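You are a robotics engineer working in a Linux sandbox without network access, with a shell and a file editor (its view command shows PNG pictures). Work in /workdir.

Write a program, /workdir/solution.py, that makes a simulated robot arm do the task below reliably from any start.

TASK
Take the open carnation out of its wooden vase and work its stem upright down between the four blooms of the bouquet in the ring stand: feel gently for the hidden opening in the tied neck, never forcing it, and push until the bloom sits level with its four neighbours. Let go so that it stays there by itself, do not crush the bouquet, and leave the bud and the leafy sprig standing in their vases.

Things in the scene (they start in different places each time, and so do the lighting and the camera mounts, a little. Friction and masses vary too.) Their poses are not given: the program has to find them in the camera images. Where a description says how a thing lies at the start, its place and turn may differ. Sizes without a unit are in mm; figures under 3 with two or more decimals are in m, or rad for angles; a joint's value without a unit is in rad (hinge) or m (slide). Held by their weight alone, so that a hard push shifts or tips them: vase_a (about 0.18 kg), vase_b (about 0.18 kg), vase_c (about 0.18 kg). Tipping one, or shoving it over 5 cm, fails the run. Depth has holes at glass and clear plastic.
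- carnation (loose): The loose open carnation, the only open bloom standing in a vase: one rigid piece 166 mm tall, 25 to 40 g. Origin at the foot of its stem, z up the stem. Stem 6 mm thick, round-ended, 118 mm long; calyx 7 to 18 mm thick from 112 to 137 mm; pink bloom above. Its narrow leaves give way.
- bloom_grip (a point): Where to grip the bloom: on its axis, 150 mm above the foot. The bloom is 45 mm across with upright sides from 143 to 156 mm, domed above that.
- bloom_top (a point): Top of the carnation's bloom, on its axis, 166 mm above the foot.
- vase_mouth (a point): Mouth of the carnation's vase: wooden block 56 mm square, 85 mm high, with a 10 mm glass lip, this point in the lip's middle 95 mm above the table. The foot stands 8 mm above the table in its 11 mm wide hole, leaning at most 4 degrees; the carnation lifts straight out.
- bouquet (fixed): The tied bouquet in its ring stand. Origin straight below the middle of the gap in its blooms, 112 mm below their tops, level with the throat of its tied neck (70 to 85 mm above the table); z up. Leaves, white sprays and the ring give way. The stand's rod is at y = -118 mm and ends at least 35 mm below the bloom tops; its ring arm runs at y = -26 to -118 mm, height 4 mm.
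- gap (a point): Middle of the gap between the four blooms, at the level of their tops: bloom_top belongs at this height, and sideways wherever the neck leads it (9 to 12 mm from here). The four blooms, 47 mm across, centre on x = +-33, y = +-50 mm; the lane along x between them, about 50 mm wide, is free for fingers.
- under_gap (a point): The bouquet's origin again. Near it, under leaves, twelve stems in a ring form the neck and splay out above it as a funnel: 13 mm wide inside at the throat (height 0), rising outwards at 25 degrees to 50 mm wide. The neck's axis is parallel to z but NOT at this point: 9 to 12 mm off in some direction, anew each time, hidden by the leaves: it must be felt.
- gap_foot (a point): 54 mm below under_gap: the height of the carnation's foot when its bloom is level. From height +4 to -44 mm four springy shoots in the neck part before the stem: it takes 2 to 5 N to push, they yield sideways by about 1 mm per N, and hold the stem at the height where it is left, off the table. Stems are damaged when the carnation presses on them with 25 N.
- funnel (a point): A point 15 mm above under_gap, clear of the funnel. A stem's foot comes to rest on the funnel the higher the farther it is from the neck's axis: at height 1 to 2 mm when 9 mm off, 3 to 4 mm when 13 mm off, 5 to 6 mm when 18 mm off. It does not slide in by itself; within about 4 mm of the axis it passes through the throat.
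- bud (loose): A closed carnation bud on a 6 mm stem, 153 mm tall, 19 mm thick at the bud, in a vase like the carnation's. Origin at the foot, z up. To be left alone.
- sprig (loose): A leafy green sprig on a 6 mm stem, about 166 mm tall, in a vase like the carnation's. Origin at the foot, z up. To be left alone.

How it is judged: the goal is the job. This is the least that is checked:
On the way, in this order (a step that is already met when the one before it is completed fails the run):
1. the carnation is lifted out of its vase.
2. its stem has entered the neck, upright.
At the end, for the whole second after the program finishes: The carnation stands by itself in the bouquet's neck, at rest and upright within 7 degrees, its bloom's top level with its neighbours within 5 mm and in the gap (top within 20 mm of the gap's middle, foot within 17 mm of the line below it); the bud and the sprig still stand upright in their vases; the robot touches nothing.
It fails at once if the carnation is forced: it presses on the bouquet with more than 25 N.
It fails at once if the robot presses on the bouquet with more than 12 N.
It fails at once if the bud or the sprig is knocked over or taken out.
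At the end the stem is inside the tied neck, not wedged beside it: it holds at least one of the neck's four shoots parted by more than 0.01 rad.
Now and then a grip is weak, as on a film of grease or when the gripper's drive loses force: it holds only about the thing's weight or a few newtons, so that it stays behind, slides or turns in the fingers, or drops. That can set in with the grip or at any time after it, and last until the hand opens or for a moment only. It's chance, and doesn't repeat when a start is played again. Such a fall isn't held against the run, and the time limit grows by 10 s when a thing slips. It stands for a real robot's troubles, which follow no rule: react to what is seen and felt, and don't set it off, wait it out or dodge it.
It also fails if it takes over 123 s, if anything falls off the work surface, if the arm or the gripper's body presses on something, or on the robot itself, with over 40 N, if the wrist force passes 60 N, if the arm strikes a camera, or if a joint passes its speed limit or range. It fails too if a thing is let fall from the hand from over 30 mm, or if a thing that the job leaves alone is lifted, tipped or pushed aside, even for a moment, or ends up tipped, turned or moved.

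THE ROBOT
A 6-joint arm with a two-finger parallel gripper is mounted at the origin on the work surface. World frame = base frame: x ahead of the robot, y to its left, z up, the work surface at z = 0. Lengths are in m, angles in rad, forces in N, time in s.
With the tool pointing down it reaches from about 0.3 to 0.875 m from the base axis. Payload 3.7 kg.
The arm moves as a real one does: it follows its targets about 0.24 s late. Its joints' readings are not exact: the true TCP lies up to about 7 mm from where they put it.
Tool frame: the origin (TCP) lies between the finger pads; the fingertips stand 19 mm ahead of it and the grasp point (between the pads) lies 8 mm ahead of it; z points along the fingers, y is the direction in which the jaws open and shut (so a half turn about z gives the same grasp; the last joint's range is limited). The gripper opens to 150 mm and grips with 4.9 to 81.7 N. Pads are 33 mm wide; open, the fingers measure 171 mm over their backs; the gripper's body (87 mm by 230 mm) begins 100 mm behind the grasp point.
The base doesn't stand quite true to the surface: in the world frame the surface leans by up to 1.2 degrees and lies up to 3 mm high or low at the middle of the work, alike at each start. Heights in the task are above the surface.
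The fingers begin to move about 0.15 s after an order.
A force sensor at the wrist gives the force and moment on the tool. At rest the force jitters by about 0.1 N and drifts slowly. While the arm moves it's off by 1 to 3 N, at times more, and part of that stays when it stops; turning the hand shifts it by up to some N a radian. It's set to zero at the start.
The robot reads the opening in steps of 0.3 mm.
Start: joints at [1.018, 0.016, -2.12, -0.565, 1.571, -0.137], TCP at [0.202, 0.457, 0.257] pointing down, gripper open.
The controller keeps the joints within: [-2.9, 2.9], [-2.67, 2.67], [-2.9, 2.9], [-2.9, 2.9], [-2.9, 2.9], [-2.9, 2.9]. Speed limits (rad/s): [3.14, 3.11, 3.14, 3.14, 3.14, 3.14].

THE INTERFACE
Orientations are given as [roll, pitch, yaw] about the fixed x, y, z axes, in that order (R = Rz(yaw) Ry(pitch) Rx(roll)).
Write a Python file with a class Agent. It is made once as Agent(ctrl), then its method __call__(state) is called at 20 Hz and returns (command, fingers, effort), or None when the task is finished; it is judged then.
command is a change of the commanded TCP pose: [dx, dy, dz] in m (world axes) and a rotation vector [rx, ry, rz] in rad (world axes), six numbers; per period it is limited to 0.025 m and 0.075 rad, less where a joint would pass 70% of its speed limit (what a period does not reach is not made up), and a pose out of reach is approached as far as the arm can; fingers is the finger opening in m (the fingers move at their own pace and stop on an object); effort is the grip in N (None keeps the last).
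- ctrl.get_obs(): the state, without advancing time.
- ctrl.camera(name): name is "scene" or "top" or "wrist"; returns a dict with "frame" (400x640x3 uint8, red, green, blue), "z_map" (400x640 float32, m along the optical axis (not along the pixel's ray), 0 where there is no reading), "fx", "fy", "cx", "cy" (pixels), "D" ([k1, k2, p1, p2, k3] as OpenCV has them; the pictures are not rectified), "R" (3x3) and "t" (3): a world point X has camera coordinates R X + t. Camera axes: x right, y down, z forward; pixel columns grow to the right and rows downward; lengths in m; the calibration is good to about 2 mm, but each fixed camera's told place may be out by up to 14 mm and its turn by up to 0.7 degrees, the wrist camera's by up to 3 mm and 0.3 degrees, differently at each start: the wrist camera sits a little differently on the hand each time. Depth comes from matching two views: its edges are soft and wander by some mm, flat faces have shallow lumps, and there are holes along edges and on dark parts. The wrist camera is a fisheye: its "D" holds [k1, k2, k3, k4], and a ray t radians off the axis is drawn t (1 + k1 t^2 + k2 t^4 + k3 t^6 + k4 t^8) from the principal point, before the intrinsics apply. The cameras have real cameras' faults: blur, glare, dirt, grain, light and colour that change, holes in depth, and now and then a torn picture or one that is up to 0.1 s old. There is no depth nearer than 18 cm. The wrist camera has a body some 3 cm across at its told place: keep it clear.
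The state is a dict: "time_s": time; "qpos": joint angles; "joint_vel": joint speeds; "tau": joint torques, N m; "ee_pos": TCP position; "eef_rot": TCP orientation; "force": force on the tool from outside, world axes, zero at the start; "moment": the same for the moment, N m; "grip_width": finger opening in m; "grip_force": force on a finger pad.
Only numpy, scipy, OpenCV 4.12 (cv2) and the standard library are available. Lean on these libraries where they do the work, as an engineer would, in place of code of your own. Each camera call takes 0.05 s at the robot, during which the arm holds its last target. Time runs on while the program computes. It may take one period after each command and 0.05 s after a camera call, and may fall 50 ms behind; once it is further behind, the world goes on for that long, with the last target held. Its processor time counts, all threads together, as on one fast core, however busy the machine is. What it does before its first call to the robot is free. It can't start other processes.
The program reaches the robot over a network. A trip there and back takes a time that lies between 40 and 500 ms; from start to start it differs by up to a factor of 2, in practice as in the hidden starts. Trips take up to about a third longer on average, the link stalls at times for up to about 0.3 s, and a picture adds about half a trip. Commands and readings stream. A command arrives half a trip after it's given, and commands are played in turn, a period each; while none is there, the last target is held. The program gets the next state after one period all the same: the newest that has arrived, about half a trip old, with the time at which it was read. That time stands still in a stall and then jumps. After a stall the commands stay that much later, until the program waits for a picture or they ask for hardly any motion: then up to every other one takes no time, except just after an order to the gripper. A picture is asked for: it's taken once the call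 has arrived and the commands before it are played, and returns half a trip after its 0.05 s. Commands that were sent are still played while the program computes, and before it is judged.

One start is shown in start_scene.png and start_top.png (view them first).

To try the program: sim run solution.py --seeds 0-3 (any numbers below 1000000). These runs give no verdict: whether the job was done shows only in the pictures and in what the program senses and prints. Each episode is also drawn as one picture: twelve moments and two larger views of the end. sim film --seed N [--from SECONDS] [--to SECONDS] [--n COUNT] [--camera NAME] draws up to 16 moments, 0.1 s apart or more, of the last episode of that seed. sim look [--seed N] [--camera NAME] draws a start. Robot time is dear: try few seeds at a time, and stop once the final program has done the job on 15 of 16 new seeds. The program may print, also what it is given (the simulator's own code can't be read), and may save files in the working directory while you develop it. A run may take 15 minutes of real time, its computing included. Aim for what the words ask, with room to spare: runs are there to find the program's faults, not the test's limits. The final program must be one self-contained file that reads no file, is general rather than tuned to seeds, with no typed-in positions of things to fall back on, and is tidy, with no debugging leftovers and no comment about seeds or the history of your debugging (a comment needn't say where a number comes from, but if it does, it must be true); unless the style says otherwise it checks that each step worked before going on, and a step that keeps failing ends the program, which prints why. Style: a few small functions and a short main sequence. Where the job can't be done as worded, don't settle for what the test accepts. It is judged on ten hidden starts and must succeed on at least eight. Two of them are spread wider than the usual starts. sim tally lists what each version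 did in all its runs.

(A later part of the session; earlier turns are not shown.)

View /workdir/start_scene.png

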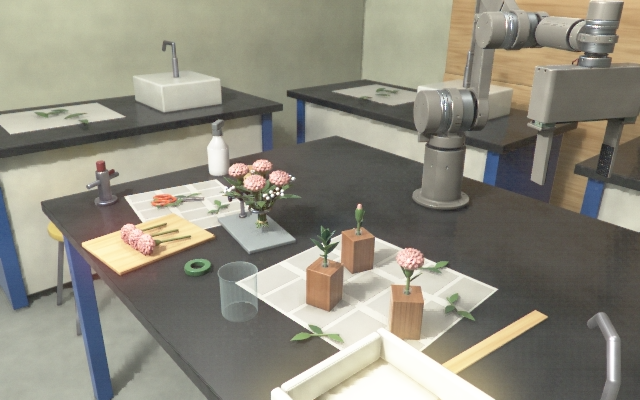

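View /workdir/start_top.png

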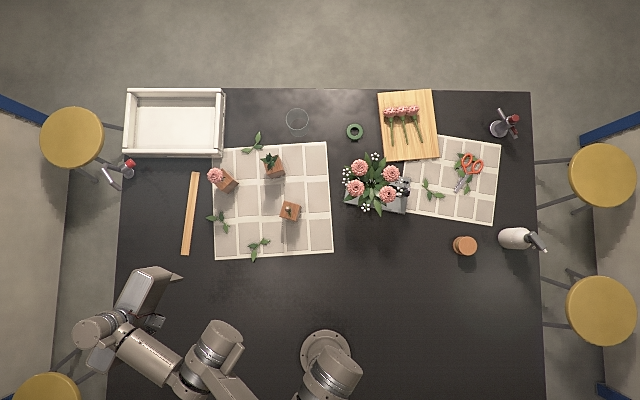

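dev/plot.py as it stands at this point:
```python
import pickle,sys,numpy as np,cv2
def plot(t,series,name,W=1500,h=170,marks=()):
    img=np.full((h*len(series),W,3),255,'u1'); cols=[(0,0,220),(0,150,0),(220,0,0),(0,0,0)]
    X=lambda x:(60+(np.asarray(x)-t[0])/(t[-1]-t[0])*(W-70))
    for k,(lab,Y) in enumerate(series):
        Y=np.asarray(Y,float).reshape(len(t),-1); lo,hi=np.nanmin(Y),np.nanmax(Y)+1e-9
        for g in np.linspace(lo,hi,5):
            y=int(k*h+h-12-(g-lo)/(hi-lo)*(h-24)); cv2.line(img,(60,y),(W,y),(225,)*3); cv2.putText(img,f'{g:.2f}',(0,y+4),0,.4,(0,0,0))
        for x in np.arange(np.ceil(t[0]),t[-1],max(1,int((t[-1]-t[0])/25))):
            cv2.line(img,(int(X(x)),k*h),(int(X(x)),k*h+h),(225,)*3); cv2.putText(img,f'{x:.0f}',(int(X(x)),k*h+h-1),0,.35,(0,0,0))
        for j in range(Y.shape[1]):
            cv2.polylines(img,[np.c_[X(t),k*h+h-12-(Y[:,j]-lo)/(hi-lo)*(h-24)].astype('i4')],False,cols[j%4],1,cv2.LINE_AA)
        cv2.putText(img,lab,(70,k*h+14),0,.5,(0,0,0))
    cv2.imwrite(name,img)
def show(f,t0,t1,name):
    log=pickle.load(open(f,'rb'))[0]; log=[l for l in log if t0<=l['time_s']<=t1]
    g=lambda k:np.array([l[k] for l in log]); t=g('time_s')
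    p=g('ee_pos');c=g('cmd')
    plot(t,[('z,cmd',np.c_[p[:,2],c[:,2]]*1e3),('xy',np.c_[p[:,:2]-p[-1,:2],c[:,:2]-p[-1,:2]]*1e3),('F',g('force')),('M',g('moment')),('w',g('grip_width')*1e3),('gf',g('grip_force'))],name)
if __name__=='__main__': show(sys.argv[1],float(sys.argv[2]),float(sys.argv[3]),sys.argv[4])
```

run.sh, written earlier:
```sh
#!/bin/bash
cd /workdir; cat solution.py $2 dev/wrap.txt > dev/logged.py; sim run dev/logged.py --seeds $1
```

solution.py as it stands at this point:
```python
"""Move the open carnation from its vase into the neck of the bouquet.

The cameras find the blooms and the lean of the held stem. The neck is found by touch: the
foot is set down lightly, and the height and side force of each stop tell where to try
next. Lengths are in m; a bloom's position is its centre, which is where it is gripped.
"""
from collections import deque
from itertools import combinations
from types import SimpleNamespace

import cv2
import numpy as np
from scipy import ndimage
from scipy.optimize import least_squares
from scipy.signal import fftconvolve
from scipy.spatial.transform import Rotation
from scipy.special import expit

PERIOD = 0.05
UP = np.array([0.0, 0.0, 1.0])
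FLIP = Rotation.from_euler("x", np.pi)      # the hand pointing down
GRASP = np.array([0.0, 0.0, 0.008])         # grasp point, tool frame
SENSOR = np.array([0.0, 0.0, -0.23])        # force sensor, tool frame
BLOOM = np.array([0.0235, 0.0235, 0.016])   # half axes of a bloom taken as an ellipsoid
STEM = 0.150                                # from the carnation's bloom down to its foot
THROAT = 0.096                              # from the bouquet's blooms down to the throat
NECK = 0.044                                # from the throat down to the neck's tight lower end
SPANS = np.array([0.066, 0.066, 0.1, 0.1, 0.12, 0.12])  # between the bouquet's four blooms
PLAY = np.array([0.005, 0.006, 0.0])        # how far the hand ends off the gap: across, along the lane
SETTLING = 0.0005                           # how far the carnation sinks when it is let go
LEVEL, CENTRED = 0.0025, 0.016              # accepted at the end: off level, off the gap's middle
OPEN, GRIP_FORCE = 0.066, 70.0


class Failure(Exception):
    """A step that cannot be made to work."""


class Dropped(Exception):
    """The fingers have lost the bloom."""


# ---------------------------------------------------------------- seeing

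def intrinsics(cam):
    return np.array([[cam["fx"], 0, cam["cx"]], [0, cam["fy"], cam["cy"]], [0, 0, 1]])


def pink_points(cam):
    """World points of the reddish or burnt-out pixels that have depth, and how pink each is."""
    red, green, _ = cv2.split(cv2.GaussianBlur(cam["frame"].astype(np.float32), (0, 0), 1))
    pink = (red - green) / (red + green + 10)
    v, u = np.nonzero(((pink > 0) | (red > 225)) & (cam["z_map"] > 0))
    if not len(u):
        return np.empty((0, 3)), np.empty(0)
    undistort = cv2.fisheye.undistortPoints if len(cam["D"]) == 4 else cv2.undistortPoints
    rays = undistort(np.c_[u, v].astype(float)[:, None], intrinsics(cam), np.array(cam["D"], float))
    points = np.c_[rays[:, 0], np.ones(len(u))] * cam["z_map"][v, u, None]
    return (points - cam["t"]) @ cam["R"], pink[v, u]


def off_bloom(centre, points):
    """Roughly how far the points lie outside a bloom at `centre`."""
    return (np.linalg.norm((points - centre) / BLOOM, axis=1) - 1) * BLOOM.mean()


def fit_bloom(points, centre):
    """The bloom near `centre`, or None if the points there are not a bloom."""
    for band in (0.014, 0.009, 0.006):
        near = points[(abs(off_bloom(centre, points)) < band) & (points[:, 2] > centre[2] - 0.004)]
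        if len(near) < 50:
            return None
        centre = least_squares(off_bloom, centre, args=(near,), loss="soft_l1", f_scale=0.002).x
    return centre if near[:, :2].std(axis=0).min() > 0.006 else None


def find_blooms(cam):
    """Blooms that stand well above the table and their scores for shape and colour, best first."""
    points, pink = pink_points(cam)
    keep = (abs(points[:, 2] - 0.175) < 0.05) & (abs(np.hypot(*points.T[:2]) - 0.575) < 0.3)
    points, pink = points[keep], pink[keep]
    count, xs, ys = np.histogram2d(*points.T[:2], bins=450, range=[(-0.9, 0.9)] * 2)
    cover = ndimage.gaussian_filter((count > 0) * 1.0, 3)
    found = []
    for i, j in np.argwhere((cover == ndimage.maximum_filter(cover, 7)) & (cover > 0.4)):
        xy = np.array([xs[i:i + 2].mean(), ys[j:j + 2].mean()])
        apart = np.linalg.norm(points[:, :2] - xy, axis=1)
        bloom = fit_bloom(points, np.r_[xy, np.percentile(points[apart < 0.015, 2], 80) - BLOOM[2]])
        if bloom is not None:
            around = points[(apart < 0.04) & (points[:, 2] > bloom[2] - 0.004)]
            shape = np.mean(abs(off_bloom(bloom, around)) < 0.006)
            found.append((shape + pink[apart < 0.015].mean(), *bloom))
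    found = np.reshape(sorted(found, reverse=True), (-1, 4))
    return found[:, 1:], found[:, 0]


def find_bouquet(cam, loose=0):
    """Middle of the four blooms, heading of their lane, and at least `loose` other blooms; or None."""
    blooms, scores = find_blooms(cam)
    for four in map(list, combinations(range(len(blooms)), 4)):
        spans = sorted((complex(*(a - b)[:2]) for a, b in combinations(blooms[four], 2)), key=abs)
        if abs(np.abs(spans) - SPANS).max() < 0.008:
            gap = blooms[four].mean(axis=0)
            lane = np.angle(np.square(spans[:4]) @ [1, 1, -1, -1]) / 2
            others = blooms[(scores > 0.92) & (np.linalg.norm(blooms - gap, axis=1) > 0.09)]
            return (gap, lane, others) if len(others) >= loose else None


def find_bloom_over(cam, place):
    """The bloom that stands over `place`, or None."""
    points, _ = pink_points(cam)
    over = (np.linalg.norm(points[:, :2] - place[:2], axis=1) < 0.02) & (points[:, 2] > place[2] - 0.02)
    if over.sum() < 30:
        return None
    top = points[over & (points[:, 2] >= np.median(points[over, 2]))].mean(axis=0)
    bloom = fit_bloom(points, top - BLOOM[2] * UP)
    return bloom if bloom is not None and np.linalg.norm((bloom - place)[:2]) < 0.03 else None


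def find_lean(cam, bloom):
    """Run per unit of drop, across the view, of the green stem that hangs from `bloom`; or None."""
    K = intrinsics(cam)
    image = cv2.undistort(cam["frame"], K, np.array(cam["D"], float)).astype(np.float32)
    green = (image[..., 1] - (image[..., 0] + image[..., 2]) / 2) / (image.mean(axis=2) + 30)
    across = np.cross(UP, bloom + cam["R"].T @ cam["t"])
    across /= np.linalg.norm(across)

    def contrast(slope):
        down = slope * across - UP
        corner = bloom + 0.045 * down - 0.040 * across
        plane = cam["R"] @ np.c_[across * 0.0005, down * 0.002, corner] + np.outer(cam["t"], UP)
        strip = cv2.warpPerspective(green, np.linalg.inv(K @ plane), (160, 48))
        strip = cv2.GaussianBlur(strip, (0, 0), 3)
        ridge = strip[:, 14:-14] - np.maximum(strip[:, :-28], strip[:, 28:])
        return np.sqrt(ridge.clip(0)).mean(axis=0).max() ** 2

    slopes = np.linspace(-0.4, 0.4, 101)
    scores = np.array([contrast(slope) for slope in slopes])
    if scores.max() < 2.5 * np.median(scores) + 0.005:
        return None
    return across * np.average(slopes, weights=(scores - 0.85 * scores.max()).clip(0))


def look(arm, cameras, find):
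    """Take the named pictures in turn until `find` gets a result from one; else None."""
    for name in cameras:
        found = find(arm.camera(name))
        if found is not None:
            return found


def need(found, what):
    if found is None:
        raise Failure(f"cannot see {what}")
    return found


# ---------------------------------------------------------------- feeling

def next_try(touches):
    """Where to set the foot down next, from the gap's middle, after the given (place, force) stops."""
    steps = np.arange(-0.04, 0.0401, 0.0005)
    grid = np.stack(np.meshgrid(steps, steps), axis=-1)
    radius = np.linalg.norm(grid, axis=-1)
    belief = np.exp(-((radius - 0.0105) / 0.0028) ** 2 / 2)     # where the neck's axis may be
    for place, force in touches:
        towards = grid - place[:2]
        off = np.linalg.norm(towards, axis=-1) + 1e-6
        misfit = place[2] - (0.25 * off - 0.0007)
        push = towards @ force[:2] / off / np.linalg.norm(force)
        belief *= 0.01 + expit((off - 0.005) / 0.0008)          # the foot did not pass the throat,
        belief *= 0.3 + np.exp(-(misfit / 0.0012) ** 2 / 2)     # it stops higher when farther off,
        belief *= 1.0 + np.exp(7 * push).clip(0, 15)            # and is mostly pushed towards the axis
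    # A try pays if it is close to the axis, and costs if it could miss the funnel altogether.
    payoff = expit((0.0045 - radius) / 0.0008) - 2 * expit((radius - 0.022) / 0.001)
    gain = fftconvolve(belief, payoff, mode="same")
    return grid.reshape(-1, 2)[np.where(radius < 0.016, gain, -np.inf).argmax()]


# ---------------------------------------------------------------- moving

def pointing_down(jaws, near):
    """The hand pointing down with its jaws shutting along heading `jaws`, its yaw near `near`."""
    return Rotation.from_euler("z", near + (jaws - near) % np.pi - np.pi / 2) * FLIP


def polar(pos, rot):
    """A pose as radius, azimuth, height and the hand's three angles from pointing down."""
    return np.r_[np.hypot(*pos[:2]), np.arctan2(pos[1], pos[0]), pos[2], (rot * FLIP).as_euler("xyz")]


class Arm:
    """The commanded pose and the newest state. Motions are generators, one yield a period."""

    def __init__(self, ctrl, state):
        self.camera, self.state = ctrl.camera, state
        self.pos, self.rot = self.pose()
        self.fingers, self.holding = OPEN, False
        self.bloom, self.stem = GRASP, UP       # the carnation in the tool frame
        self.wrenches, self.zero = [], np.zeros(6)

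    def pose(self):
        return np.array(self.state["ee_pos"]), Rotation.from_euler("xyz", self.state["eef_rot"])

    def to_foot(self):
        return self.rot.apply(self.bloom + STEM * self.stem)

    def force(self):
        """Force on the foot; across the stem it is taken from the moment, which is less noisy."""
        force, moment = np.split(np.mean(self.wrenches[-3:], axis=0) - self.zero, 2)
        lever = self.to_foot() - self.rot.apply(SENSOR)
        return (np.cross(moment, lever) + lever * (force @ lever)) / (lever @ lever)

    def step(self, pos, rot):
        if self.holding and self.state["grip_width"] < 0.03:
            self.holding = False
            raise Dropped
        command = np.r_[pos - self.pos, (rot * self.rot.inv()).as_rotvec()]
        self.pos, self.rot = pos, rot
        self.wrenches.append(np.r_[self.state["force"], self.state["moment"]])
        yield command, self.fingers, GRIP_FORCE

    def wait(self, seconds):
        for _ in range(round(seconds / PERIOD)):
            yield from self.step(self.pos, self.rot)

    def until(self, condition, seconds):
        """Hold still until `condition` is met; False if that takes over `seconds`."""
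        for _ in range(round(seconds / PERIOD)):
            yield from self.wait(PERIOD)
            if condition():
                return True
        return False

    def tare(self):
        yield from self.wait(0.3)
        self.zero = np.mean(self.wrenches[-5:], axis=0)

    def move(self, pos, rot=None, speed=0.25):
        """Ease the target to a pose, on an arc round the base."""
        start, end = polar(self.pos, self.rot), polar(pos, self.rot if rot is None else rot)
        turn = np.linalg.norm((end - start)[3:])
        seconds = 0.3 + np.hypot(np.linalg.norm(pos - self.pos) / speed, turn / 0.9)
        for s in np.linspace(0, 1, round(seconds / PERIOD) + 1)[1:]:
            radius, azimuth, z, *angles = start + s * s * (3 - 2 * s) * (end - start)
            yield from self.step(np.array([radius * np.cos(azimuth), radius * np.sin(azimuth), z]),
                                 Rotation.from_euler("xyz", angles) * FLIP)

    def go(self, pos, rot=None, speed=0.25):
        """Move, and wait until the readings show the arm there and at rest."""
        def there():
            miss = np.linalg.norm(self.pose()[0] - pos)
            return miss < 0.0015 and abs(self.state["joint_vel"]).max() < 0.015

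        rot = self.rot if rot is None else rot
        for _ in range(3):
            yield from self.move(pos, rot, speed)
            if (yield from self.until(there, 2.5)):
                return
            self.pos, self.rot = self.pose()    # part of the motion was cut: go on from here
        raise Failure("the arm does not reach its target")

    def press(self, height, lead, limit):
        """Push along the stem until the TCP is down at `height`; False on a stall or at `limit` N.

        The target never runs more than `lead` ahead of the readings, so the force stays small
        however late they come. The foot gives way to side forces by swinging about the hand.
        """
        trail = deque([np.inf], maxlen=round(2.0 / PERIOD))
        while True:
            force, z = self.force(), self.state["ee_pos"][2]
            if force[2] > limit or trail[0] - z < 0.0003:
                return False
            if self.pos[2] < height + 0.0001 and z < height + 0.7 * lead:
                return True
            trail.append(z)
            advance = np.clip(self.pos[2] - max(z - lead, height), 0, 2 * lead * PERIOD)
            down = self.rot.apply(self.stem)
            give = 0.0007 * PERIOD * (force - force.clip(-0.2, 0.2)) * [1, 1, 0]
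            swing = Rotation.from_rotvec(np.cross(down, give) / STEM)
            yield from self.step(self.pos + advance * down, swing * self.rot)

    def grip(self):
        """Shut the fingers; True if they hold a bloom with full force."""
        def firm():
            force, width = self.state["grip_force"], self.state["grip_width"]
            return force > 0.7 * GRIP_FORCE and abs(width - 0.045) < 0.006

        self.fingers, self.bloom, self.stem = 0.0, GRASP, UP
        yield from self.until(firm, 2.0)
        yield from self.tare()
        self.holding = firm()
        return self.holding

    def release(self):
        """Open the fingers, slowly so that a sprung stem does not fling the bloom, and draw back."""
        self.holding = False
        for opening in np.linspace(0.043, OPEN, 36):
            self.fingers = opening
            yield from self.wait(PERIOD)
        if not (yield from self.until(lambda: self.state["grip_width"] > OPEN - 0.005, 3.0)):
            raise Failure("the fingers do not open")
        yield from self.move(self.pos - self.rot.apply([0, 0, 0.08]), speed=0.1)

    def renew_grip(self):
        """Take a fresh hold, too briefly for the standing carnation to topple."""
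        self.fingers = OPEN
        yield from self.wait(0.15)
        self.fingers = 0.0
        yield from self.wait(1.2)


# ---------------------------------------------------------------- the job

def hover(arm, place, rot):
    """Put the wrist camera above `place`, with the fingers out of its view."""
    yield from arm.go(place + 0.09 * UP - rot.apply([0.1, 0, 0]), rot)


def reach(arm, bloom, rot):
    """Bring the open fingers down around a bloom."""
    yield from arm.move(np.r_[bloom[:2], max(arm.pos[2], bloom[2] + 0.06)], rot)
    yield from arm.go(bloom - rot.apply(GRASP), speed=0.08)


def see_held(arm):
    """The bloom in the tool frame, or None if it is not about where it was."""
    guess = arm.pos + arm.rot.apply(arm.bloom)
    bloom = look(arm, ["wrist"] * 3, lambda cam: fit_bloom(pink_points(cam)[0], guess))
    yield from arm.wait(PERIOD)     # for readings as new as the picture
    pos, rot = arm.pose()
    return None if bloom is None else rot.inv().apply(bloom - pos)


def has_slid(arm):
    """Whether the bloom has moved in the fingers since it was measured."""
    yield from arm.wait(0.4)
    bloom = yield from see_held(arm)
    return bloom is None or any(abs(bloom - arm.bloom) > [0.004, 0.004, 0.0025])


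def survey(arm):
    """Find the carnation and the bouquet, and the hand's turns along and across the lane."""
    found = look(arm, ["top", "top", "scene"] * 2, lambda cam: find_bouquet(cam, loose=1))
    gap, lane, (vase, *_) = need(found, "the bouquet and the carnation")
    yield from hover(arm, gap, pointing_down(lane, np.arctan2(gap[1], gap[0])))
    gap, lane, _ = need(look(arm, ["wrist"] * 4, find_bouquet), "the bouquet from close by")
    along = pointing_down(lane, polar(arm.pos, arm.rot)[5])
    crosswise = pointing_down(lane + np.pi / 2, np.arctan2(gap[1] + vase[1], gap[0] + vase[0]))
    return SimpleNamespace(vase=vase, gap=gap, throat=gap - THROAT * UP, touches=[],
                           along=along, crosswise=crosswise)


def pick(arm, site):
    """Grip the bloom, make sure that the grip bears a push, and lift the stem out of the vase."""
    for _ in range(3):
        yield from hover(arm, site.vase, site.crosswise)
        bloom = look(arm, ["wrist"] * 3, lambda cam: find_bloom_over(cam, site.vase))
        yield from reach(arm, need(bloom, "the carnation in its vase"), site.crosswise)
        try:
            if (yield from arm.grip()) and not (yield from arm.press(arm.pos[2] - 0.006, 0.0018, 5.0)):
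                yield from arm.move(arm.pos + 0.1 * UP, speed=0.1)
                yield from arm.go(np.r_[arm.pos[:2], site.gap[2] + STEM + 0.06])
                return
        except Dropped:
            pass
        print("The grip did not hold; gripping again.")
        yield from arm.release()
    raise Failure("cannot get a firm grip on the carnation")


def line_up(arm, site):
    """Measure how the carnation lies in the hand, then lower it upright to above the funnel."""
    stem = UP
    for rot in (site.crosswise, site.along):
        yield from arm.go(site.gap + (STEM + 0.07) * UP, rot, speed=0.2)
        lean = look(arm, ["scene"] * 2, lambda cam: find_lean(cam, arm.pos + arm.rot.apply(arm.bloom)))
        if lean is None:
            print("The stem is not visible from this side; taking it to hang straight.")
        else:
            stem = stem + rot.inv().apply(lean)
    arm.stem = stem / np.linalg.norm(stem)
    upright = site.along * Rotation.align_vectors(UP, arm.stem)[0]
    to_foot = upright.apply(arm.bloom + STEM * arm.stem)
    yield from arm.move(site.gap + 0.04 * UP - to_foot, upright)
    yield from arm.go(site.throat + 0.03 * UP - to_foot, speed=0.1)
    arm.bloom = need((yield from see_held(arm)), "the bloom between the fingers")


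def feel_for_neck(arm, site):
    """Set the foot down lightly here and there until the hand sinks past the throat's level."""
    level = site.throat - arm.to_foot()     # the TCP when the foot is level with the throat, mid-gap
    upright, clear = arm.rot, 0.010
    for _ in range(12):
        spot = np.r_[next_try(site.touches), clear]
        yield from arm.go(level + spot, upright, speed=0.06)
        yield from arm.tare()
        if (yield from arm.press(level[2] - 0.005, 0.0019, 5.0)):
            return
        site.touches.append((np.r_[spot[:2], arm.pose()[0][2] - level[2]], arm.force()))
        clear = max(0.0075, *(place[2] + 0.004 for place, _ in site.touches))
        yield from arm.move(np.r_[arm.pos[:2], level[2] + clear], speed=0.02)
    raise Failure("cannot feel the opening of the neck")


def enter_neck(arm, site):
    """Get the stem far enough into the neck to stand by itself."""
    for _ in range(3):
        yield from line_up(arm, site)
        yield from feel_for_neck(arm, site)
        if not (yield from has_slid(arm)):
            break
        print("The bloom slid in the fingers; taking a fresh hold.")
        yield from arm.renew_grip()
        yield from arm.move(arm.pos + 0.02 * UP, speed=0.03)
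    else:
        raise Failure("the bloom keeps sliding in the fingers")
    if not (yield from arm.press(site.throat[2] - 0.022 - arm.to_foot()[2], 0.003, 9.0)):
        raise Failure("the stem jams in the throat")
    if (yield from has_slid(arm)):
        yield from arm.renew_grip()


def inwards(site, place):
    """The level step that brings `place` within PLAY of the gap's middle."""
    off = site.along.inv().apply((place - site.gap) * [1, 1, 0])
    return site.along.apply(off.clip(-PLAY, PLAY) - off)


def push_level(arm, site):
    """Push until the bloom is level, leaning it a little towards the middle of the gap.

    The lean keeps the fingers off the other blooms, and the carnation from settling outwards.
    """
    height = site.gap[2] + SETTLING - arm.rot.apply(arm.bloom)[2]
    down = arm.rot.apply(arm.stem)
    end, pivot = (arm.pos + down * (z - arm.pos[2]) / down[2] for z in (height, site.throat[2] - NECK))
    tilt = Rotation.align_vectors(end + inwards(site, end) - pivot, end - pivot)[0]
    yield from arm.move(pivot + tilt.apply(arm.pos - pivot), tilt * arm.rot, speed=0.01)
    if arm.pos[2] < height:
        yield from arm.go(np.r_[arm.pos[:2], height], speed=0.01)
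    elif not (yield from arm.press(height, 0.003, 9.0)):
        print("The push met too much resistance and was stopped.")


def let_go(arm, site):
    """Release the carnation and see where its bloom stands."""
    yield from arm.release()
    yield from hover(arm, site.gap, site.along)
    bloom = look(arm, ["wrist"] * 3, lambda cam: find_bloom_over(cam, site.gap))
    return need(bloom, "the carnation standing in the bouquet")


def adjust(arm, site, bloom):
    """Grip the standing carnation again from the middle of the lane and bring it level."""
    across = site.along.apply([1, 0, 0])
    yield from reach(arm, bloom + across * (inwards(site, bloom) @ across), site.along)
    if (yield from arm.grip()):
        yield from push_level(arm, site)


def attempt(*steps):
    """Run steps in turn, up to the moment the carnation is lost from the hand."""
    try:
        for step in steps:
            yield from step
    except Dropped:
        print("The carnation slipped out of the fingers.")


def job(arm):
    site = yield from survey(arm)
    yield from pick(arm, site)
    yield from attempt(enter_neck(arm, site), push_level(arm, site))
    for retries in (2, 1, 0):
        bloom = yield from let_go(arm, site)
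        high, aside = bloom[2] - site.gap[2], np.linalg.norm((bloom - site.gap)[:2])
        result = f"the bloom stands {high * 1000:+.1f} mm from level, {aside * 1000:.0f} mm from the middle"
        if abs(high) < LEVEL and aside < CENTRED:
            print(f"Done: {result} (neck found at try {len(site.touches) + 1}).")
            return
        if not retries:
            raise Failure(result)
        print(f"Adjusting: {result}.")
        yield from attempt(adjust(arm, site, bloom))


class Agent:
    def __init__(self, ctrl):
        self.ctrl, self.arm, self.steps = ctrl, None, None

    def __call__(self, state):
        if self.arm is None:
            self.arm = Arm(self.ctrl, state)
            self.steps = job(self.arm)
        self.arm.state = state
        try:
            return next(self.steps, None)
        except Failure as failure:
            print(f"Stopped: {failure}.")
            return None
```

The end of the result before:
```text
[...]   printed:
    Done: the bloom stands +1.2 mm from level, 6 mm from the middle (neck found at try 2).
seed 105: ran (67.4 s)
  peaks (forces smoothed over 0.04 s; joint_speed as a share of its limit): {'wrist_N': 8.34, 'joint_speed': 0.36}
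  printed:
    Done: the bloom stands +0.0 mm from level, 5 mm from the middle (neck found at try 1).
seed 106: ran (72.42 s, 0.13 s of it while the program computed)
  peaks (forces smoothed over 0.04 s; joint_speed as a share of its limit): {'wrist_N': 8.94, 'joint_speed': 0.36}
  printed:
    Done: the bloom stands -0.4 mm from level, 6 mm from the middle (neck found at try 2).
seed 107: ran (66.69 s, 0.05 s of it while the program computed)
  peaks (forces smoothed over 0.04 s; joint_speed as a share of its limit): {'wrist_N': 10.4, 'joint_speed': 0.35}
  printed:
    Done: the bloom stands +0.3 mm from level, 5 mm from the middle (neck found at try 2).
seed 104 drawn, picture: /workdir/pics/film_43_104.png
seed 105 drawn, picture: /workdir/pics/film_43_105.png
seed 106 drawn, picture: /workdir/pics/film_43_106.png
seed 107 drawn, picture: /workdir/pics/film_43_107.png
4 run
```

```bash
cd /workdir; sim run solution.py --seeds 108-111
```

```text
seed 108: ran (72.92 s, 0.06 s of it while the program computed)
  peaks (forces smoothed over 0.04 s; joint_speed as a share of its limit): {'wrist_N': 11.26, 'joint_speed': 0.34}
  printed:
    Done: the bloom stands +0.2 mm from level, 5 mm from the middle (neck found at try 2).
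seed 109: ran (63.12 s)
  peaks (forces smoothed over 0.04 s; joint_speed as a share of its limit): {'wrist_N': 7.71, 'joint_speed': 0.35}
  printed:
    Done: the bloom stands +0.4 mm from level, 5 mm from the middle (neck found at try 1).
seed 110: ran (88.03 s)
  peaks (forces smoothed over 0.04 s; joint_speed as a share of its limit): {'wrist_N': 8.18, 'joint_speed': 0.36}
  printed:
    The grip did not hold; gripping again.
    The grip did not hold; gripping again.
    Done: the bloom stands +0.3 mm from level, 5 mm from the middle (neck found at try 1).
seed 111: ran (66.18 s, 0.08 s of it while the program computed)
  peaks (forces smoothed over 0.04 s; joint_speed as a share of its limit): {'wrist_N': 9.93, 'joint_speed': 0.36}
  printed:
    Done: the bloom stands +0.8 mm from level, 6 mm from the middle (neck found at try 2).
seed 108 drawn, picture: /workdir/pics/film_47_108.png
seed 109 drawn, picture: /workdir/pics/film_47_109.png
seed 110 drawn, picture: /workdir/pics/film_47_110.png
seed 111 drawn, picture: /workdir/pics/film_47_111.png
4 run
```

```bash
cd /workdir; sim film --seed 110 --from 12 --to 42 --n 16 --camera wrist; ls -t pics | head -1
```

```bash
cd /workdir; sim run solution.py --seeds 112-115
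```

```text
picture: /workdir/pics/part_1_110.png
part_1_110.png
```

```text
seed 112: ran (80.03 s, 0.07 s of it while the program computed)
  peaks (forces smoothed over 0.04 s; joint_speed as a share of its limit): {'wrist_N': 12.73, 'joint_speed': 0.38}
  printed:
    Done: the bloom stands +1.1 mm from level, 7 mm from the middle (neck found at try 4).
seed 113: ran (69.89 s, 0.05 s of it while the program computed)
  peaks (forces smoothed over 0.04 s; joint_speed as a share of its limit): {'wrist_N': 8.64, 'joint_speed': 0.36}
  printed:
    Done: the bloom stands +0.1 mm from level, 5 mm from the middle (neck found at try 2).
seed 114: ran (59.41 s, 0.06 s of it while the program computed)
  peaks (forces smoothed over 0.04 s; joint_speed as a share of its limit): {'wrist_N': 7.27, 'joint_speed': 0.36}
  printed:
    Done: the bloom stands +0.2 mm from level, 8 mm from the middle (neck found at try 1).
seed 115: ran (76.33 s, 0.05 s of it while the program computed)
  peaks (forces smoothed over 0.04 s; joint_speed as a share of its limit): {'wrist_N': 8.07, 'joint_speed': 0.36}
  printed:
    The grip did not hold; gripping again.
    The grip did not hold; gripping again.
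    Done: the bloom stands +0.5 mm from level, 5 mm from the middle (neck found at try 1).
seed 112 drawn, picture: /workdir/pics/film_51_112.png
seed 113 drawn, picture: /workdir/pics/film_51_113.png
seed 114 drawn, picture: /workdir/pics/film_51_114.png
seed 115 drawn, picture: /workdir/pics/film_51_115.png
4 run
```

View /workdir/pics/part_1_110.png

```bash
cd /workdir; sim film --seed 115 --from 12 --to 34.5 --n 16 --camera wrist
```

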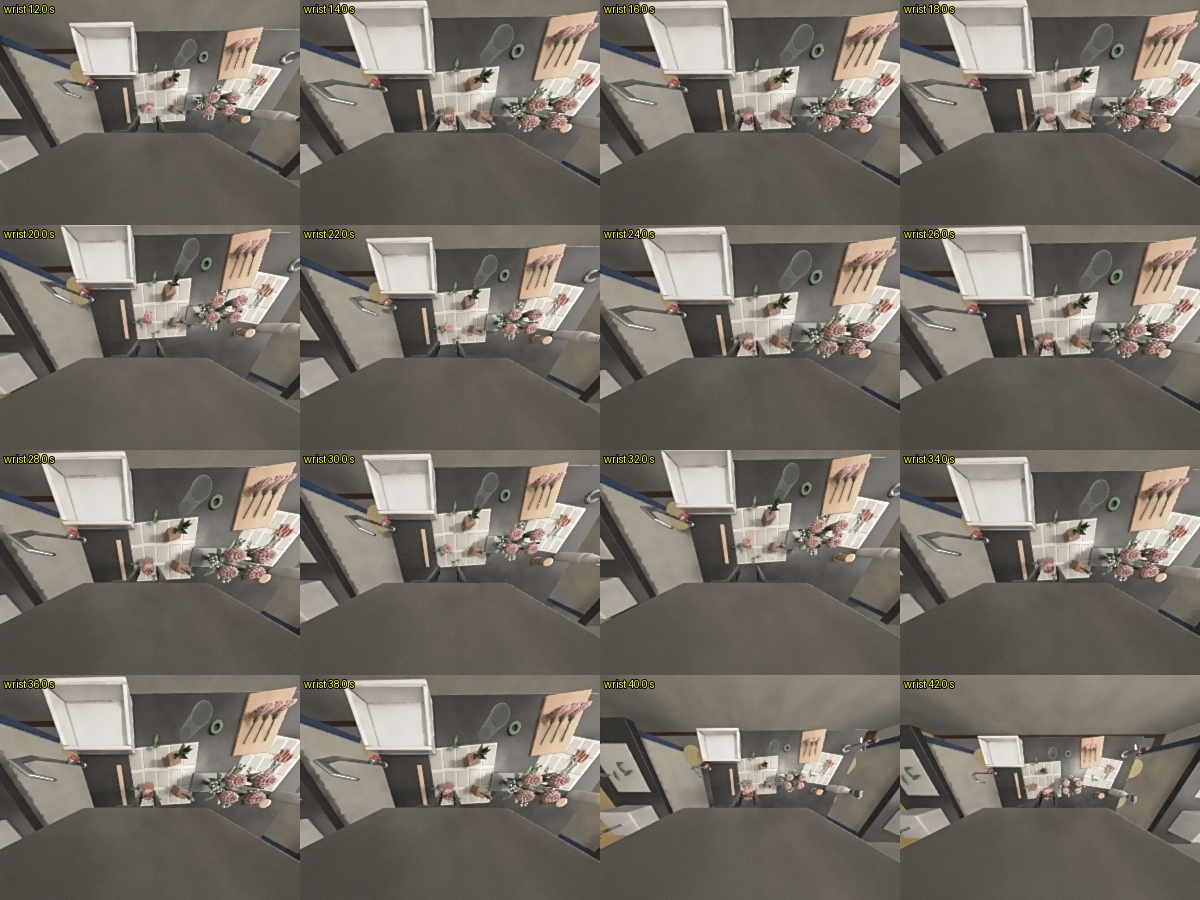

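```text
picture: /workdir/pics/part_2_115.png
```

```bash
cd /workdir; cat > dev/inj5.txt <<'E'

def job(arm):
    site = yield from survey(arm)
    yield from pick(arm, site)
E
dev/run.sh 110,115 "dev/inj5.txt dev/trace.txt" | tee /tmp/o; python3 - <<'E'
import re,sys,pickle; sys.path.insert(0,'/workdir/dev')
from plot import *
ims=[]
for f in re.findall(r'/workdir/data/r[0-9_]*.pkl',open('/tmp/o').read()):
    log=[l for l in pickle.load(open(f,'rb'))[0] if 11<l['time_s']]; g=lambda k:np.array([l[k] for l in log])
    plot(g('time_s'),[('z',np.c_[g('ee_pos')[:,2],g('cmd')[:,2]].clip(0,.17)*1e3),('F',g('force')),('gf,w',np.c_[g('grip_force'),g('grip_width')*1e3])],'/workdir/pics/tmp.png',h=130); ims.append(cv2.imread('/workdir/pics/tmp.png'))
cv2.imwrite('/workdir/pics/a.png',np.vstack(ims))
E
```

View /workdir/pics/a.png

```text
seed 110: ran (21.24 s)
  peaks (forces smoothed over 0.04 s; joint_speed as a share of its limit): {'wrist_N': 8.22, 'joint_speed': 0.2}
  printed:
    /workdir/data/r21543_20845.pkl
       5.5 survey ([508.1, -62.0, 165.3], [454.1, 296.6, 145.2], -89.0)
      19.4 pick 
seed 115: ran (19.24 s)
  peaks (forces smoothed over 0.04 s; joint_speed as a share of its limit): {'wrist_N': 7.72, 'joint_speed': 0.24}
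  printed:
    /workdir/data/r21543_20846.pkl
       5.1 survey ([571.6, -163.7, 171.9], [516.1, 161.1, 148.0], -71.0)
      17.5 pick 
seed 110 drawn, picture: /workdir/pics/film_53_110.png
seed 115 drawn, picture: /workdir/pics/film_53_115.png
2 run
```

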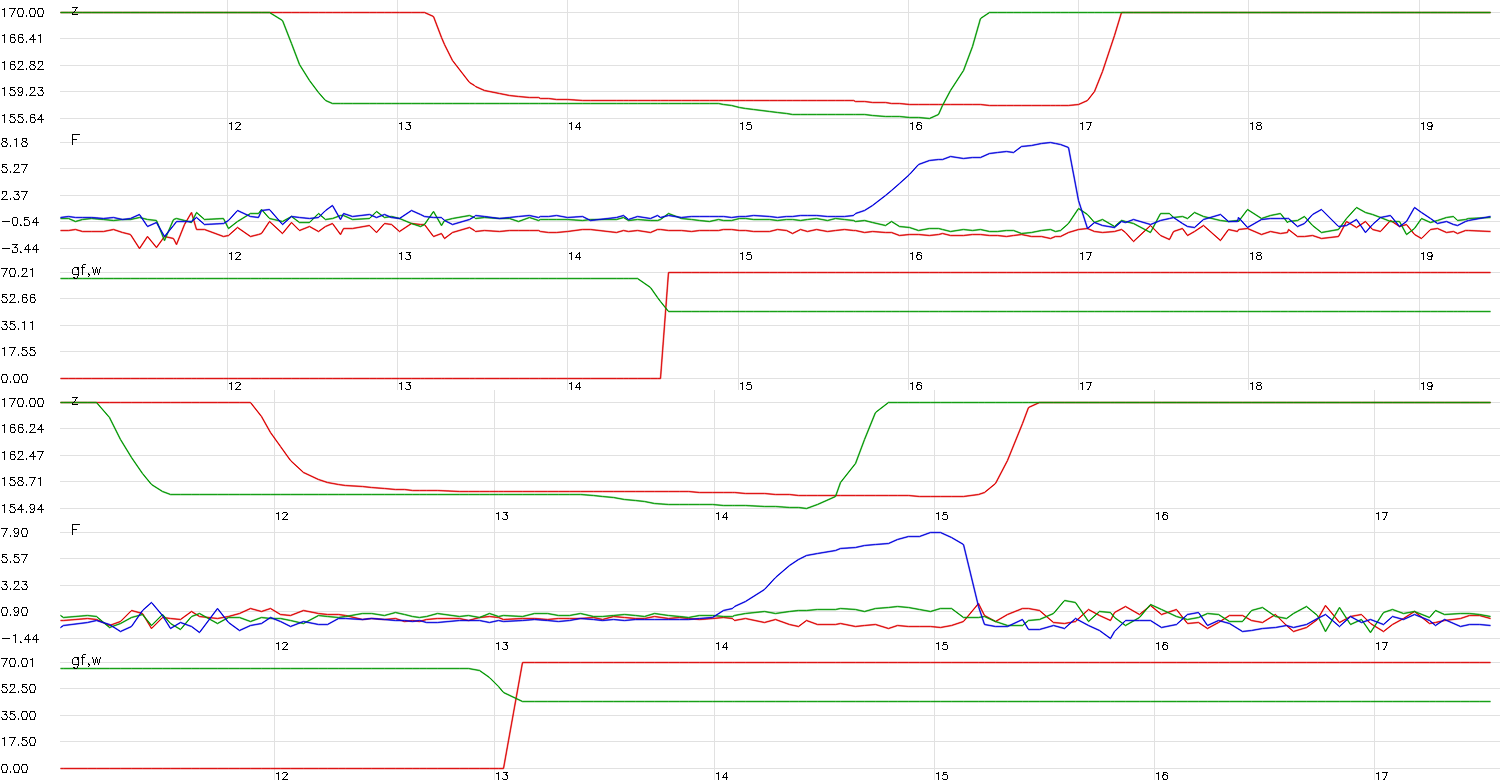

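```bash
cd /workdir; python3 - <<'E'
s=open('/workdir/solution.py').read()
a='''    for _ in range(3):
        yield from hover(arm, site.vase'''
assert s.count(a)==1
open('/workdir/solution.py','w').write(s.replace(a,a.replace('3','5')))
E
md5sum solution.py; sim run solution.py --seeds 2000-2003
```

```text
9befe18304734c308a1092a70fc439af  solution.py
seed 2000: ran (82.05 s)
  peaks (forces smoothed over 0.04 s; joint_speed as a share of its limit): {'wrist_N': 7.79, 'joint_speed': 0.36}
  printed:
    The grip did not hold; gripping again.
    The grip did not hold; gripping again.
    Done: the bloom stands +0.5 mm from level, 7 mm from the middle (neck found at try 2).
seed 2001: ran (69.05 s)
  peaks (forces smoothed over 0.04 s; joint_speed as a share of its limit): {'wrist_N': 7.89, 'joint_speed': 0.36}
  printed:
    Done: the bloom stands +0.2 mm from level, 7 mm from the middle (neck found at try 2).
seed 2002: ran (72.63 s)
  peaks (forces smoothed over 0.04 s; joint_speed as a share of its limit): {'wrist_N': 12.67, 'joint_speed': 0.4}
  printed:
    Done: the bloom stands +0.8 mm from level, 8 mm from the middle (neck found at try 2).
seed 2003: ran (69.89 s, 0.06 s of it while the program computed)
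  peaks (forces smoothed over 0.04 s; joint_speed as a share of its limit): {'wrist_N': 8.71, 'joint_speed': 0.36}
  printed:
    Done: the bloom stands -0.2 mm from level, 5 mm from the middle (neck found at try 2).
seed 2000 drawn, picture: /workdir/pics/film_57_2000.png
seed 2001 drawn, picture: /workdir/pics/film_57_2001.png
seed 2002 drawn, picture: /workdir/pics/film_57_2002.png
seed 2003 drawn, picture: /workdir/pics/film_57_2003.png
4 run
```

```bash
cd /workdir; cat > dev/inj6.txt <<'E'

_grip, _n = Arm.grip, []
def _g(self):
    r = yield from _grip(self); _n.append(r); print('grip', r, self.state['grip_force'], self.state['grip_width'])
    if len(_n) == 1: self.holding = False; return False
    return r
Arm.grip = _g
def job(arm):
    site = yield from survey(arm)
    yield from pick(arm, site)
E
dev/run.sh 2000 "dev/inj6.txt dev/trace.txt"; sim run solution.py --seeds 2004-2007
```

```text
seed 2000: ran (28.65 s)
  peaks (forces smoothed over 0.04 s; joint_speed as a share of its limit): {'wrist_N': 7.98, 'joint_speed': 0.21}
  printed:
    /workdir/data/r21841_26491.pkl
       5.3 survey ([542.6, -151.9, 180.7], [561.5, 228.5, 155.5], -89.0)
    grip False 2.5742152815655572 0.044402
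    The grip did not hold; gripping again.
    grip True 70.00008964387234 0.043806
      27.0 pick 
seed 2000 drawn, picture: /workdir/pics/film_58_2000.png
1 run
seed 2004: ran (67.02 s, 0.09 s of it while the program computed)
  peaks (forces smoothed over 0.04 s; joint_speed as a share of its limit): {'wrist_N': 7.9, 'joint_speed': 0.36}
  printed:
    Done: the bloom stands +0.2 mm from level, 7 mm from the middle (neck found at try 1).
seed 2005: ran (75.13 s)
  peaks (forces smoothed over 0.04 s; joint_speed as a share of its limit): {'wrist_N': 10.26, 'joint_speed': 0.35}
  printed:
    Done: the bloom stands +0.4 mm from level, 6 mm from the middle (neck found at try 4).
seed 2006: ran (66.1 s, 0.08 s of it while the program computed)
  peaks (forces smoothed over 0.04 s; joint_speed as a share of its limit): {'wrist_N': 8.53, 'joint_speed': 0.36}
  printed:
    Done: the bloom stands -0.5 mm from level, 9 mm from the middle (neck found at try 2).
seed 2007: ran (67.67 s)
  peaks (forces smoothed over 0.04 s; joint_speed as a share of its limit): {'wrist_N': 10.89, 'joint_speed': 0.36}
  printed:
    Done: the bloom stands -0.1 mm from level, 7 mm from the middle (neck found at try 3).
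seed 2004 drawn, picture: /workdir/pics/film_62_2004.png
seed 2005 drawn, picture: /workdir/pics/film_62_2005.png
seed 2006 drawn, picture: /workdir/pics/film_62_2006.png
seed 2007 drawn, picture: /workdir/pics/film_62_2007.png
4 run
```

```bash
cd /workdir; sim run solution.py --seeds 2008-2011; sim run solution.py --seeds 2012-2015
```

```text
seed 2008: ran (65.98 s, 0.05 s of it while the program computed)
  peaks (forces smoothed over 0.04 s; joint_speed as a share of its limit): {'wrist_N': 13.96, 'joint_speed': 0.4}
  printed:
    Done: the bloom stands +1.0 mm from level, 9 mm from the middle (neck found at try 2).
seed 2009: ran (68.61 s, 0.07 s of it while the program computed)
  peaks (forces smoothed over 0.04 s; joint_speed as a share of its limit): {'wrist_N': 8.04, 'joint_speed': 0.35}
  printed:
    Done: the bloom stands -1.8 mm from level, 14 mm from the middle (neck found at try 2).
seed 2010: ran (74.83 s, 0.07 s of it while the program computed)
  peaks (forces smoothed over 0.04 s; joint_speed as a share of its limit): {'wrist_N': 14.59, 'joint_speed': 0.4}
  printed:
    Done: the bloom stands +1.5 mm from level, 8 mm from the middle (neck found at try 2).
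seed 2011: ran (74.63 s)
  peaks (forces smoothed over 0.04 s; joint_speed as a share of its limit): {'wrist_N': 10.67, 'joint_speed': 0.36}
  printed:
    Done: the bloom stands +0.0 mm from level, 7 mm from the middle (neck found at try 2).
seed 2008 drawn, picture: /workdir/pics/film_66_2008.png
seed 2009 drawn, picture: /workdir/pics/film_66_2009.png
seed 2010 drawn, picture: /workdir/pics/film_66_2010.png
seed 2011 drawn, picture: /workdir/pics/film_66_2011.png
4 run
seed 2012: ran (64.52 s, 0.05 s of it while the program computed)
  peaks (forces smoothed over 0.04 s; joint_speed as a share of its limit): {'wrist_N': 8.03, 'joint_speed': 0.36}
  printed:
    Done: the bloom stands -0.2 mm from level, 7 mm from the middle (neck found at try 1).
seed 2013: ran (61.26 s)
  peaks (forces smoothed over 0.04 s; joint_speed as a share of its limit): {'wrist_N': 8.7, 'joint_speed': 0.36}
  printed:
    Done: the bloom stands +0.6 mm from level, 7 mm from the middle (neck found at try 2).
seed 2014: ran (71.57 s, 0.06 s of it while the program computed)
  peaks (forces smoothed over 0.04 s; joint_speed as a share of its limit): {'wrist_N': 12.54, 'joint_speed': 0.35}
  printed:
    Done: the bloom stands +0.2 mm from level, 7 mm from the middle (neck found at try 3).
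seed 2015: ran (67.33 s)
  peaks (forces smoothed over 0.04 s; joint_speed as a share of its limit): {'wrist_N': 8.6, 'joint_speed': 0.36}
  printed:
    Done: the bloom stands +0.5 mm from level, 4 mm from the middle (neck found at try 2).
seed 2012 drawn, picture: /workdir/pics/film_70_2012.png
seed 2013 drawn, picture: /workdir/pics/film_70_2013.png
seed 2014 drawn, picture: /workdir/pics/film_70_2014.png
seed 2015 drawn, picture: /workdir/pics/film_70_2015.png
4 run
```

```bash
cd /workdir; python3 - <<'E'
import cv2,glob,numpy as np
T=[]
for s in range(2000,2016):
    f=sorted(glob.glob(f'pics/film_*_{s}.png'))[0]; im=cv2.imread(f)
    a=im[60:200,70:260]; b=im[450+60:450+200,900+70:900+260]; w=cv2.resize(im[820:920,250:350],(140,140))
    x=np.hstack([a,b,w]).copy(); cv2.putText(x,str(s),(3,14),0,.5,(0,255,255)); T.append(x)
T+= [T[0]*0]*2
cv2.imwrite('pics/a.png',np.vstack([np.hstack(T[i:i+3]) for i in range(0,18,3)]))
E
sim tally | tail -25; md5sum solution.py; sed -n '325,501p' solution.py
```

View /workdir/pics/a.png

```text
versions 1-4: 15 runs
version 5, dev/logged.py: 4 runs, on seeds 8-11; peak wrist force 13 N, highest fall 0 mm, largest shift of a thing to be left alone 0 mm
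version 6, dev/logged.py: 2 runs, on seeds 12-13; peak wrist force 13 N, highest fall 0 mm, largest shift of a thing to be left alone 0 mm
version 7, dev/logged.py: 4 runs, on seeds 14-17; peak wrist force 11 N, highest fall 0 mm, largest shift of a thing to be left alone 0 mm
version 8, dev/logged.py: 1 runs, on seeds 17; peak wrist force 15 N, highest fall 0 mm, largest shift of a thing to be left alone 1 mm
version 9, dev/logged.py: 3 runs, on seeds 14-15,17; peak wrist force 10 N, highest fall 0 mm, largest shift of a thing to be left alone 0 mm
version 10, dev/logged.py: 1 runs, on seeds 17; peak wrist force 9 N, highest fall 0 mm, largest shift of a thing to be left alone 0 mm
version 11, dev/logged.py: 4 runs, on seeds 3,6-7,17; peak wrist force 11 N, highest fall 0 mm, largest shift of a thing to be left alone 0 mm
version 12, dev/logged.py: 1 runs, on seeds 17; peak wrist force 9 N, highest fall 0 mm, largest shift of a thing to be left alone 0 mm
version 13, solution.py: 16 runs, on seeds 100-115; peak wrist force 13 N, highest fall 0 mm, largest shift of a thing to be left alone 1 mm
version 14, dev/logged.py: 2 runs, on seeds 110,115; peak wrist force 8 N, highest fall 0 mm, largest shift of a thing to be left alone 0 mm
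version 15, solution.py as it stands: 16 runs, on seeds 2000-2015; peak wrist force 15 N, highest fall 0 mm, largest shift of a thing to be left alone 1 mm
version 16, dev/logged.py: 1 runs, on seeds 2000; peak wrist force 8 N, highest fall 0 mm, largest shift of a thing to be left alone 0 mm
9befe18304734c308a1092a70fc439af  solution.py

def see_held(arm):
    """The bloom in the tool frame, or None if it is not about where it was."""
    guess = arm.pos + arm.rot.apply(arm.bloom)
    bloom = look(arm, ["wrist"] * 3, lambda cam: fit_bloom(pink_points(cam)[0], guess))
    yield from arm.wait(PERIOD)     # for readings as new as the picture
    pos, rot = arm.pose()
    return None if bloom is None else rot.inv().apply(bloom - pos)


def has_slid(arm):
    """Whether the bloom has moved in the fingers since it was measured."""
    yield from arm.wait(0.4)
    bloom = yield from see_held(arm)
    return bloom is None or any(abs(bloom - arm.bloom) > [0.004, 0.004, 0.0025])


def survey(arm):
    """Find the carnation and the bouquet, and the hand's turns along and across the lane."""
    found = look(arm, ["top", "top", "scene"] * 2, lambda cam: find_bouquet(cam, loose=1))
    gap, lane, (vase, *_) = need(found, "the bouquet and the carnation")
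    yield from hover(arm, gap, pointing_down(lane, np.arctan2(gap[1], gap[0])))
    gap, lane, _ = need(look(arm, ["wrist"] * 4, find_bouquet), "the bouquet from close by")
    along = pointing_down(lane, polar(arm.pos, arm.rot)[5])
    crosswise = pointing_down(lane + np.pi / 2, np.arctan2(gap[1] + vase[1], gap[0] + vase[0]))
    return SimpleNamespace(vase=vase, gap=gap, throat=gap - THROAT * UP, touches=[],
                           along=along, crosswise=crosswise)


def pick(arm, site):
    """Grip the bloom, make sure that the grip bears a push, and lift the stem out of the vase."""
    for _ in range(5):
        yield from hover(arm, site.vase, site.crosswise)
        bloom = look(arm, ["wrist"] * 3, lambda cam: find_bloom_over(cam, site.vase))
        yield from reach(arm, need(bloom, "the carnation in its vase"), site.crosswise)
        try:
            if (yield from arm.grip()) and not (yield from arm.press(arm.pos[2] - 0.006, 0.0018, 5.0)):
                yield from arm.move(arm.pos + 0.1 * UP, speed=0.1)
                yield from arm.go(np.r_[arm.pos[:2], site.gap[2] + STEM + 0.06])
                return
        except Dropped:
            pass
        print("The grip did not hold; gripping again.")
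        yield from arm.release()
    raise Failure("cannot get a firm grip on the carnation")


def line_up(arm, site):
    """Measure how the carnation lies in the hand, then lower it upright to above the funnel."""
    stem = UP
    for rot in (site.crosswise, site.along):
        yield from arm.go(site.gap + (STEM + 0.07) * UP, rot, speed=0.2)
        lean = look(arm, ["scene"] * 2, lambda cam: find_lean(cam, arm.pos + arm.rot.apply(arm.bloom)))
        if lean is None:
            print("The stem is not visible from this side; taking it to hang straight.")
        else:
            stem = stem + rot.inv().apply(lean)
    arm.stem = stem / np.linalg.norm(stem)
    upright = site.along * Rotation.align_vectors(UP, arm.stem)[0]
    to_foot = upright.apply(arm.bloom + STEM * arm.stem)
    yield from arm.move(site.gap + 0.04 * UP - to_foot, upright)
    yield from arm.go(site.throat + 0.03 * UP - to_foot, speed=0.1)
    arm.bloom = need((yield from see_held(arm)), "the bloom between the fingers")


def feel_for_neck(arm, site):
    """Set the foot down lightly here and there until the hand sinks past the throat's level."""
    level = site.throat - arm.to_foot()     # the TCP when the foot is level with the throat, mid-gap
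    upright, clear = arm.rot, 0.010
    for _ in range(12):
        spot = np.r_[next_try(site.touches), clear]
        yield from arm.go(level + spot, upright, speed=0.06)
        yield from arm.tare()
        if (yield from arm.press(level[2] - 0.005, 0.0019, 5.0)):
            return
        site.touches.append((np.r_[spot[:2], arm.pose()[0][2] - level[2]], arm.force()))
        clear = max(0.0075, *(place[2] + 0.004 for place, _ in site.touches))
        yield from arm.move(np.r_[arm.pos[:2], level[2] + clear], speed=0.02)
    raise Failure("cannot feel the opening of the neck")


def enter_neck(arm, site):
    """Get the stem far enough into the neck to stand by itself."""
    for _ in range(3):
        yield from line_up(arm, site)
        yield from feel_for_neck(arm, site)
        if not (yield from has_slid(arm)):
            break
        print("The bloom slid in the fingers; taking a fresh hold.")
        yield from arm.renew_grip()
        yield from arm.move(arm.pos + 0.02 * UP, speed=0.03)
    else:
        raise Failure("the bloom keeps sliding in the fingers")
    if not (yield from arm.press(site.throat[2] - 0.022 - arm.to_foot()[2], 0.003, 9.0)):
        raise Failure("the stem jams in the throat")
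    if (yield from has_slid(arm)):
        yield from arm.renew_grip()


def inwards(site, place):
    """The level step that brings `place` within PLAY of the gap's middle."""
    off = site.along.inv().apply((place - site.gap) * [1, 1, 0])
    return site.along.apply(off.clip(-PLAY, PLAY) - off)


def push_level(arm, site):
    """Push until the bloom is level, leaning it a little towards the middle of the gap.

    The lean keeps the fingers off the other blooms, and the carnation from settling outwards.
    """
    height = site.gap[2] + SETTLING - arm.rot.apply(arm.bloom)[2]
    down = arm.rot.apply(arm.stem)
    end, pivot = (arm.pos + down * (z - arm.pos[2]) / down[2] for z in (height, site.throat[2] - NECK))
    tilt = Rotation.align_vectors(end + inwards(site, end) - pivot, end - pivot)[0]
    yield from arm.move(pivot + tilt.apply(arm.pos - pivot), tilt * arm.rot, speed=0.01)
    if arm.pos[2] < height:
        yield from arm.go(np.r_[arm.pos[:2], height], speed=0.01)
    elif not (yield from arm.press(height, 0.003, 9.0)):
        print("The push met too much resistance and was stopped.")


def let_go(arm, site):
    """Release the carnation and see where its bloom stands."""
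    yield from arm.release()
    yield from hover(arm, site.gap, site.along)
    bloom = look(arm, ["wrist"] * 3, lambda cam: find_bloom_over(cam, site.gap))
    return need(bloom, "the carnation standing in the bouquet")


def adjust(arm, site, bloom):
    """Grip the standing carnation again from the middle of the lane and bring it level."""
    across = site.along.apply([1, 0, 0])
    yield from reach(arm, bloom + across * (inwards(site, bloom) @ across), site.along)
    if (yield from arm.grip()):
        yield from push_level(arm, site)


def attempt(*steps):
    """Run steps in turn, up to the moment the carnation is lost from the hand."""
    try:
        for step in steps:
            yield from step
    except Dropped:
        print("The carnation slipped out of the fingers.")


def job(arm):
    site = yield from survey(arm)
    yield from pick(arm, site)
    yield from attempt(enter_neck(arm, site), push_level(arm, site))
    for retries in (2, 1, 0):
        bloom = yield from let_go(arm, site)
        high, aside = bloom[2] - site.gap[2], np.linalg.norm((bloom - site.gap)[:2])
        result = f"the bloom stands {high * 1000:+.1f} mm from level, {aside * 1000:.0f} mm from the middle"
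        if abs(high) < LEVEL and aside < CENTRED:
            print(f"Done: {result} (neck found at try {len(site.touches) + 1}).")
            return
        if not retries:
            raise Failure(result)
        print(f"Adjusting: {result}.")
        yield from attempt(adjust(arm, site, bloom))


class Agent:
    def __init__(self, ctrl):
        self.ctrl, self.arm, self.steps = ctrl, None, None

    def __call__(self, state):
        if self.arm is None:
            self.arm = Arm(self.ctrl, state)
            self.steps = job(self.arm)
        self.arm.state = state
        try:
            return next(self.steps, None)
        except Failure as failure:
            print(f"Stopped: {failure}.")
            return None
```

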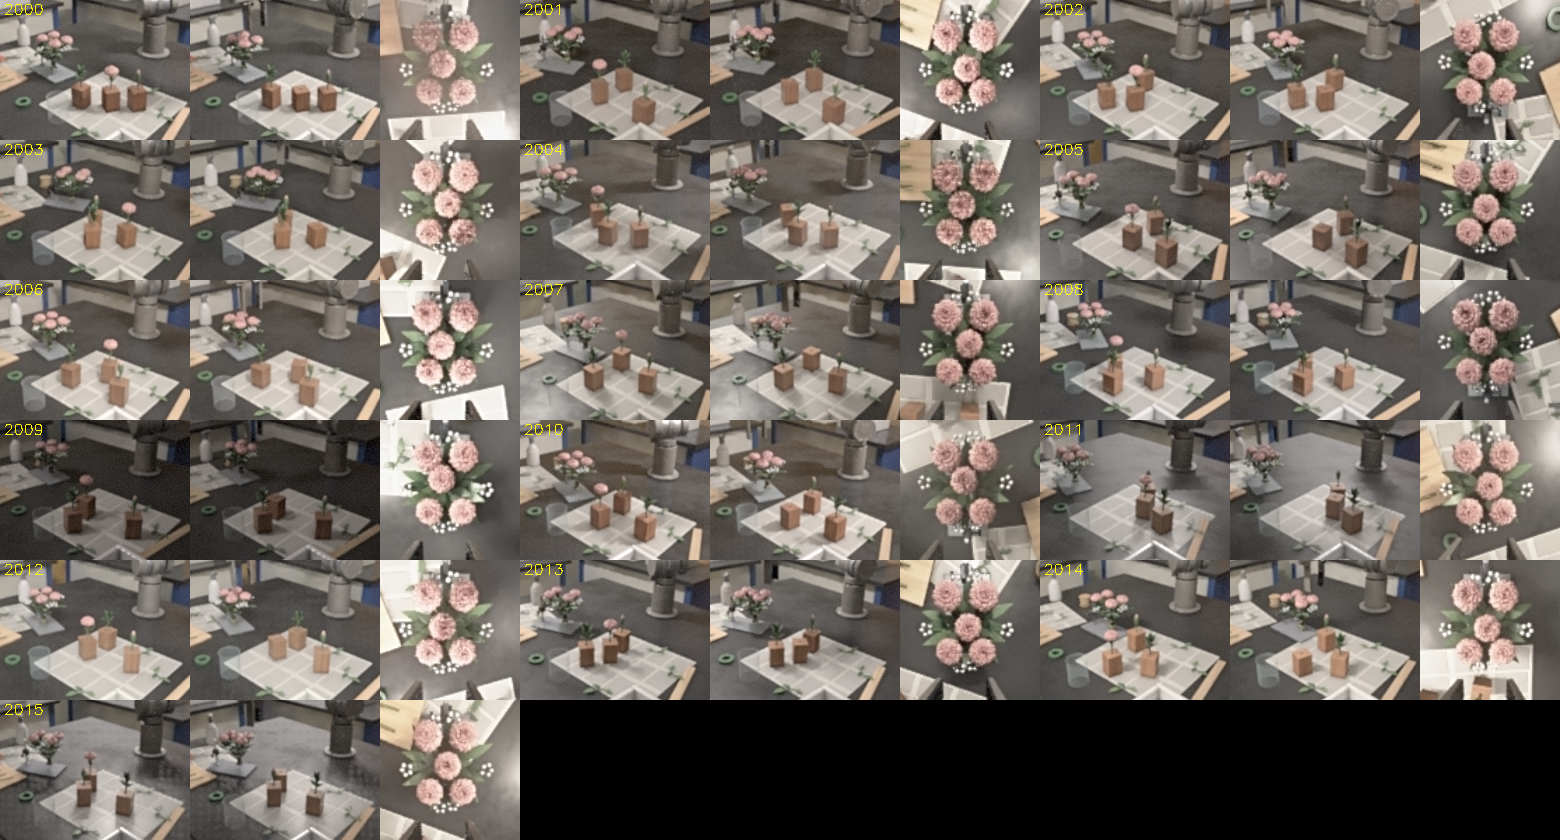

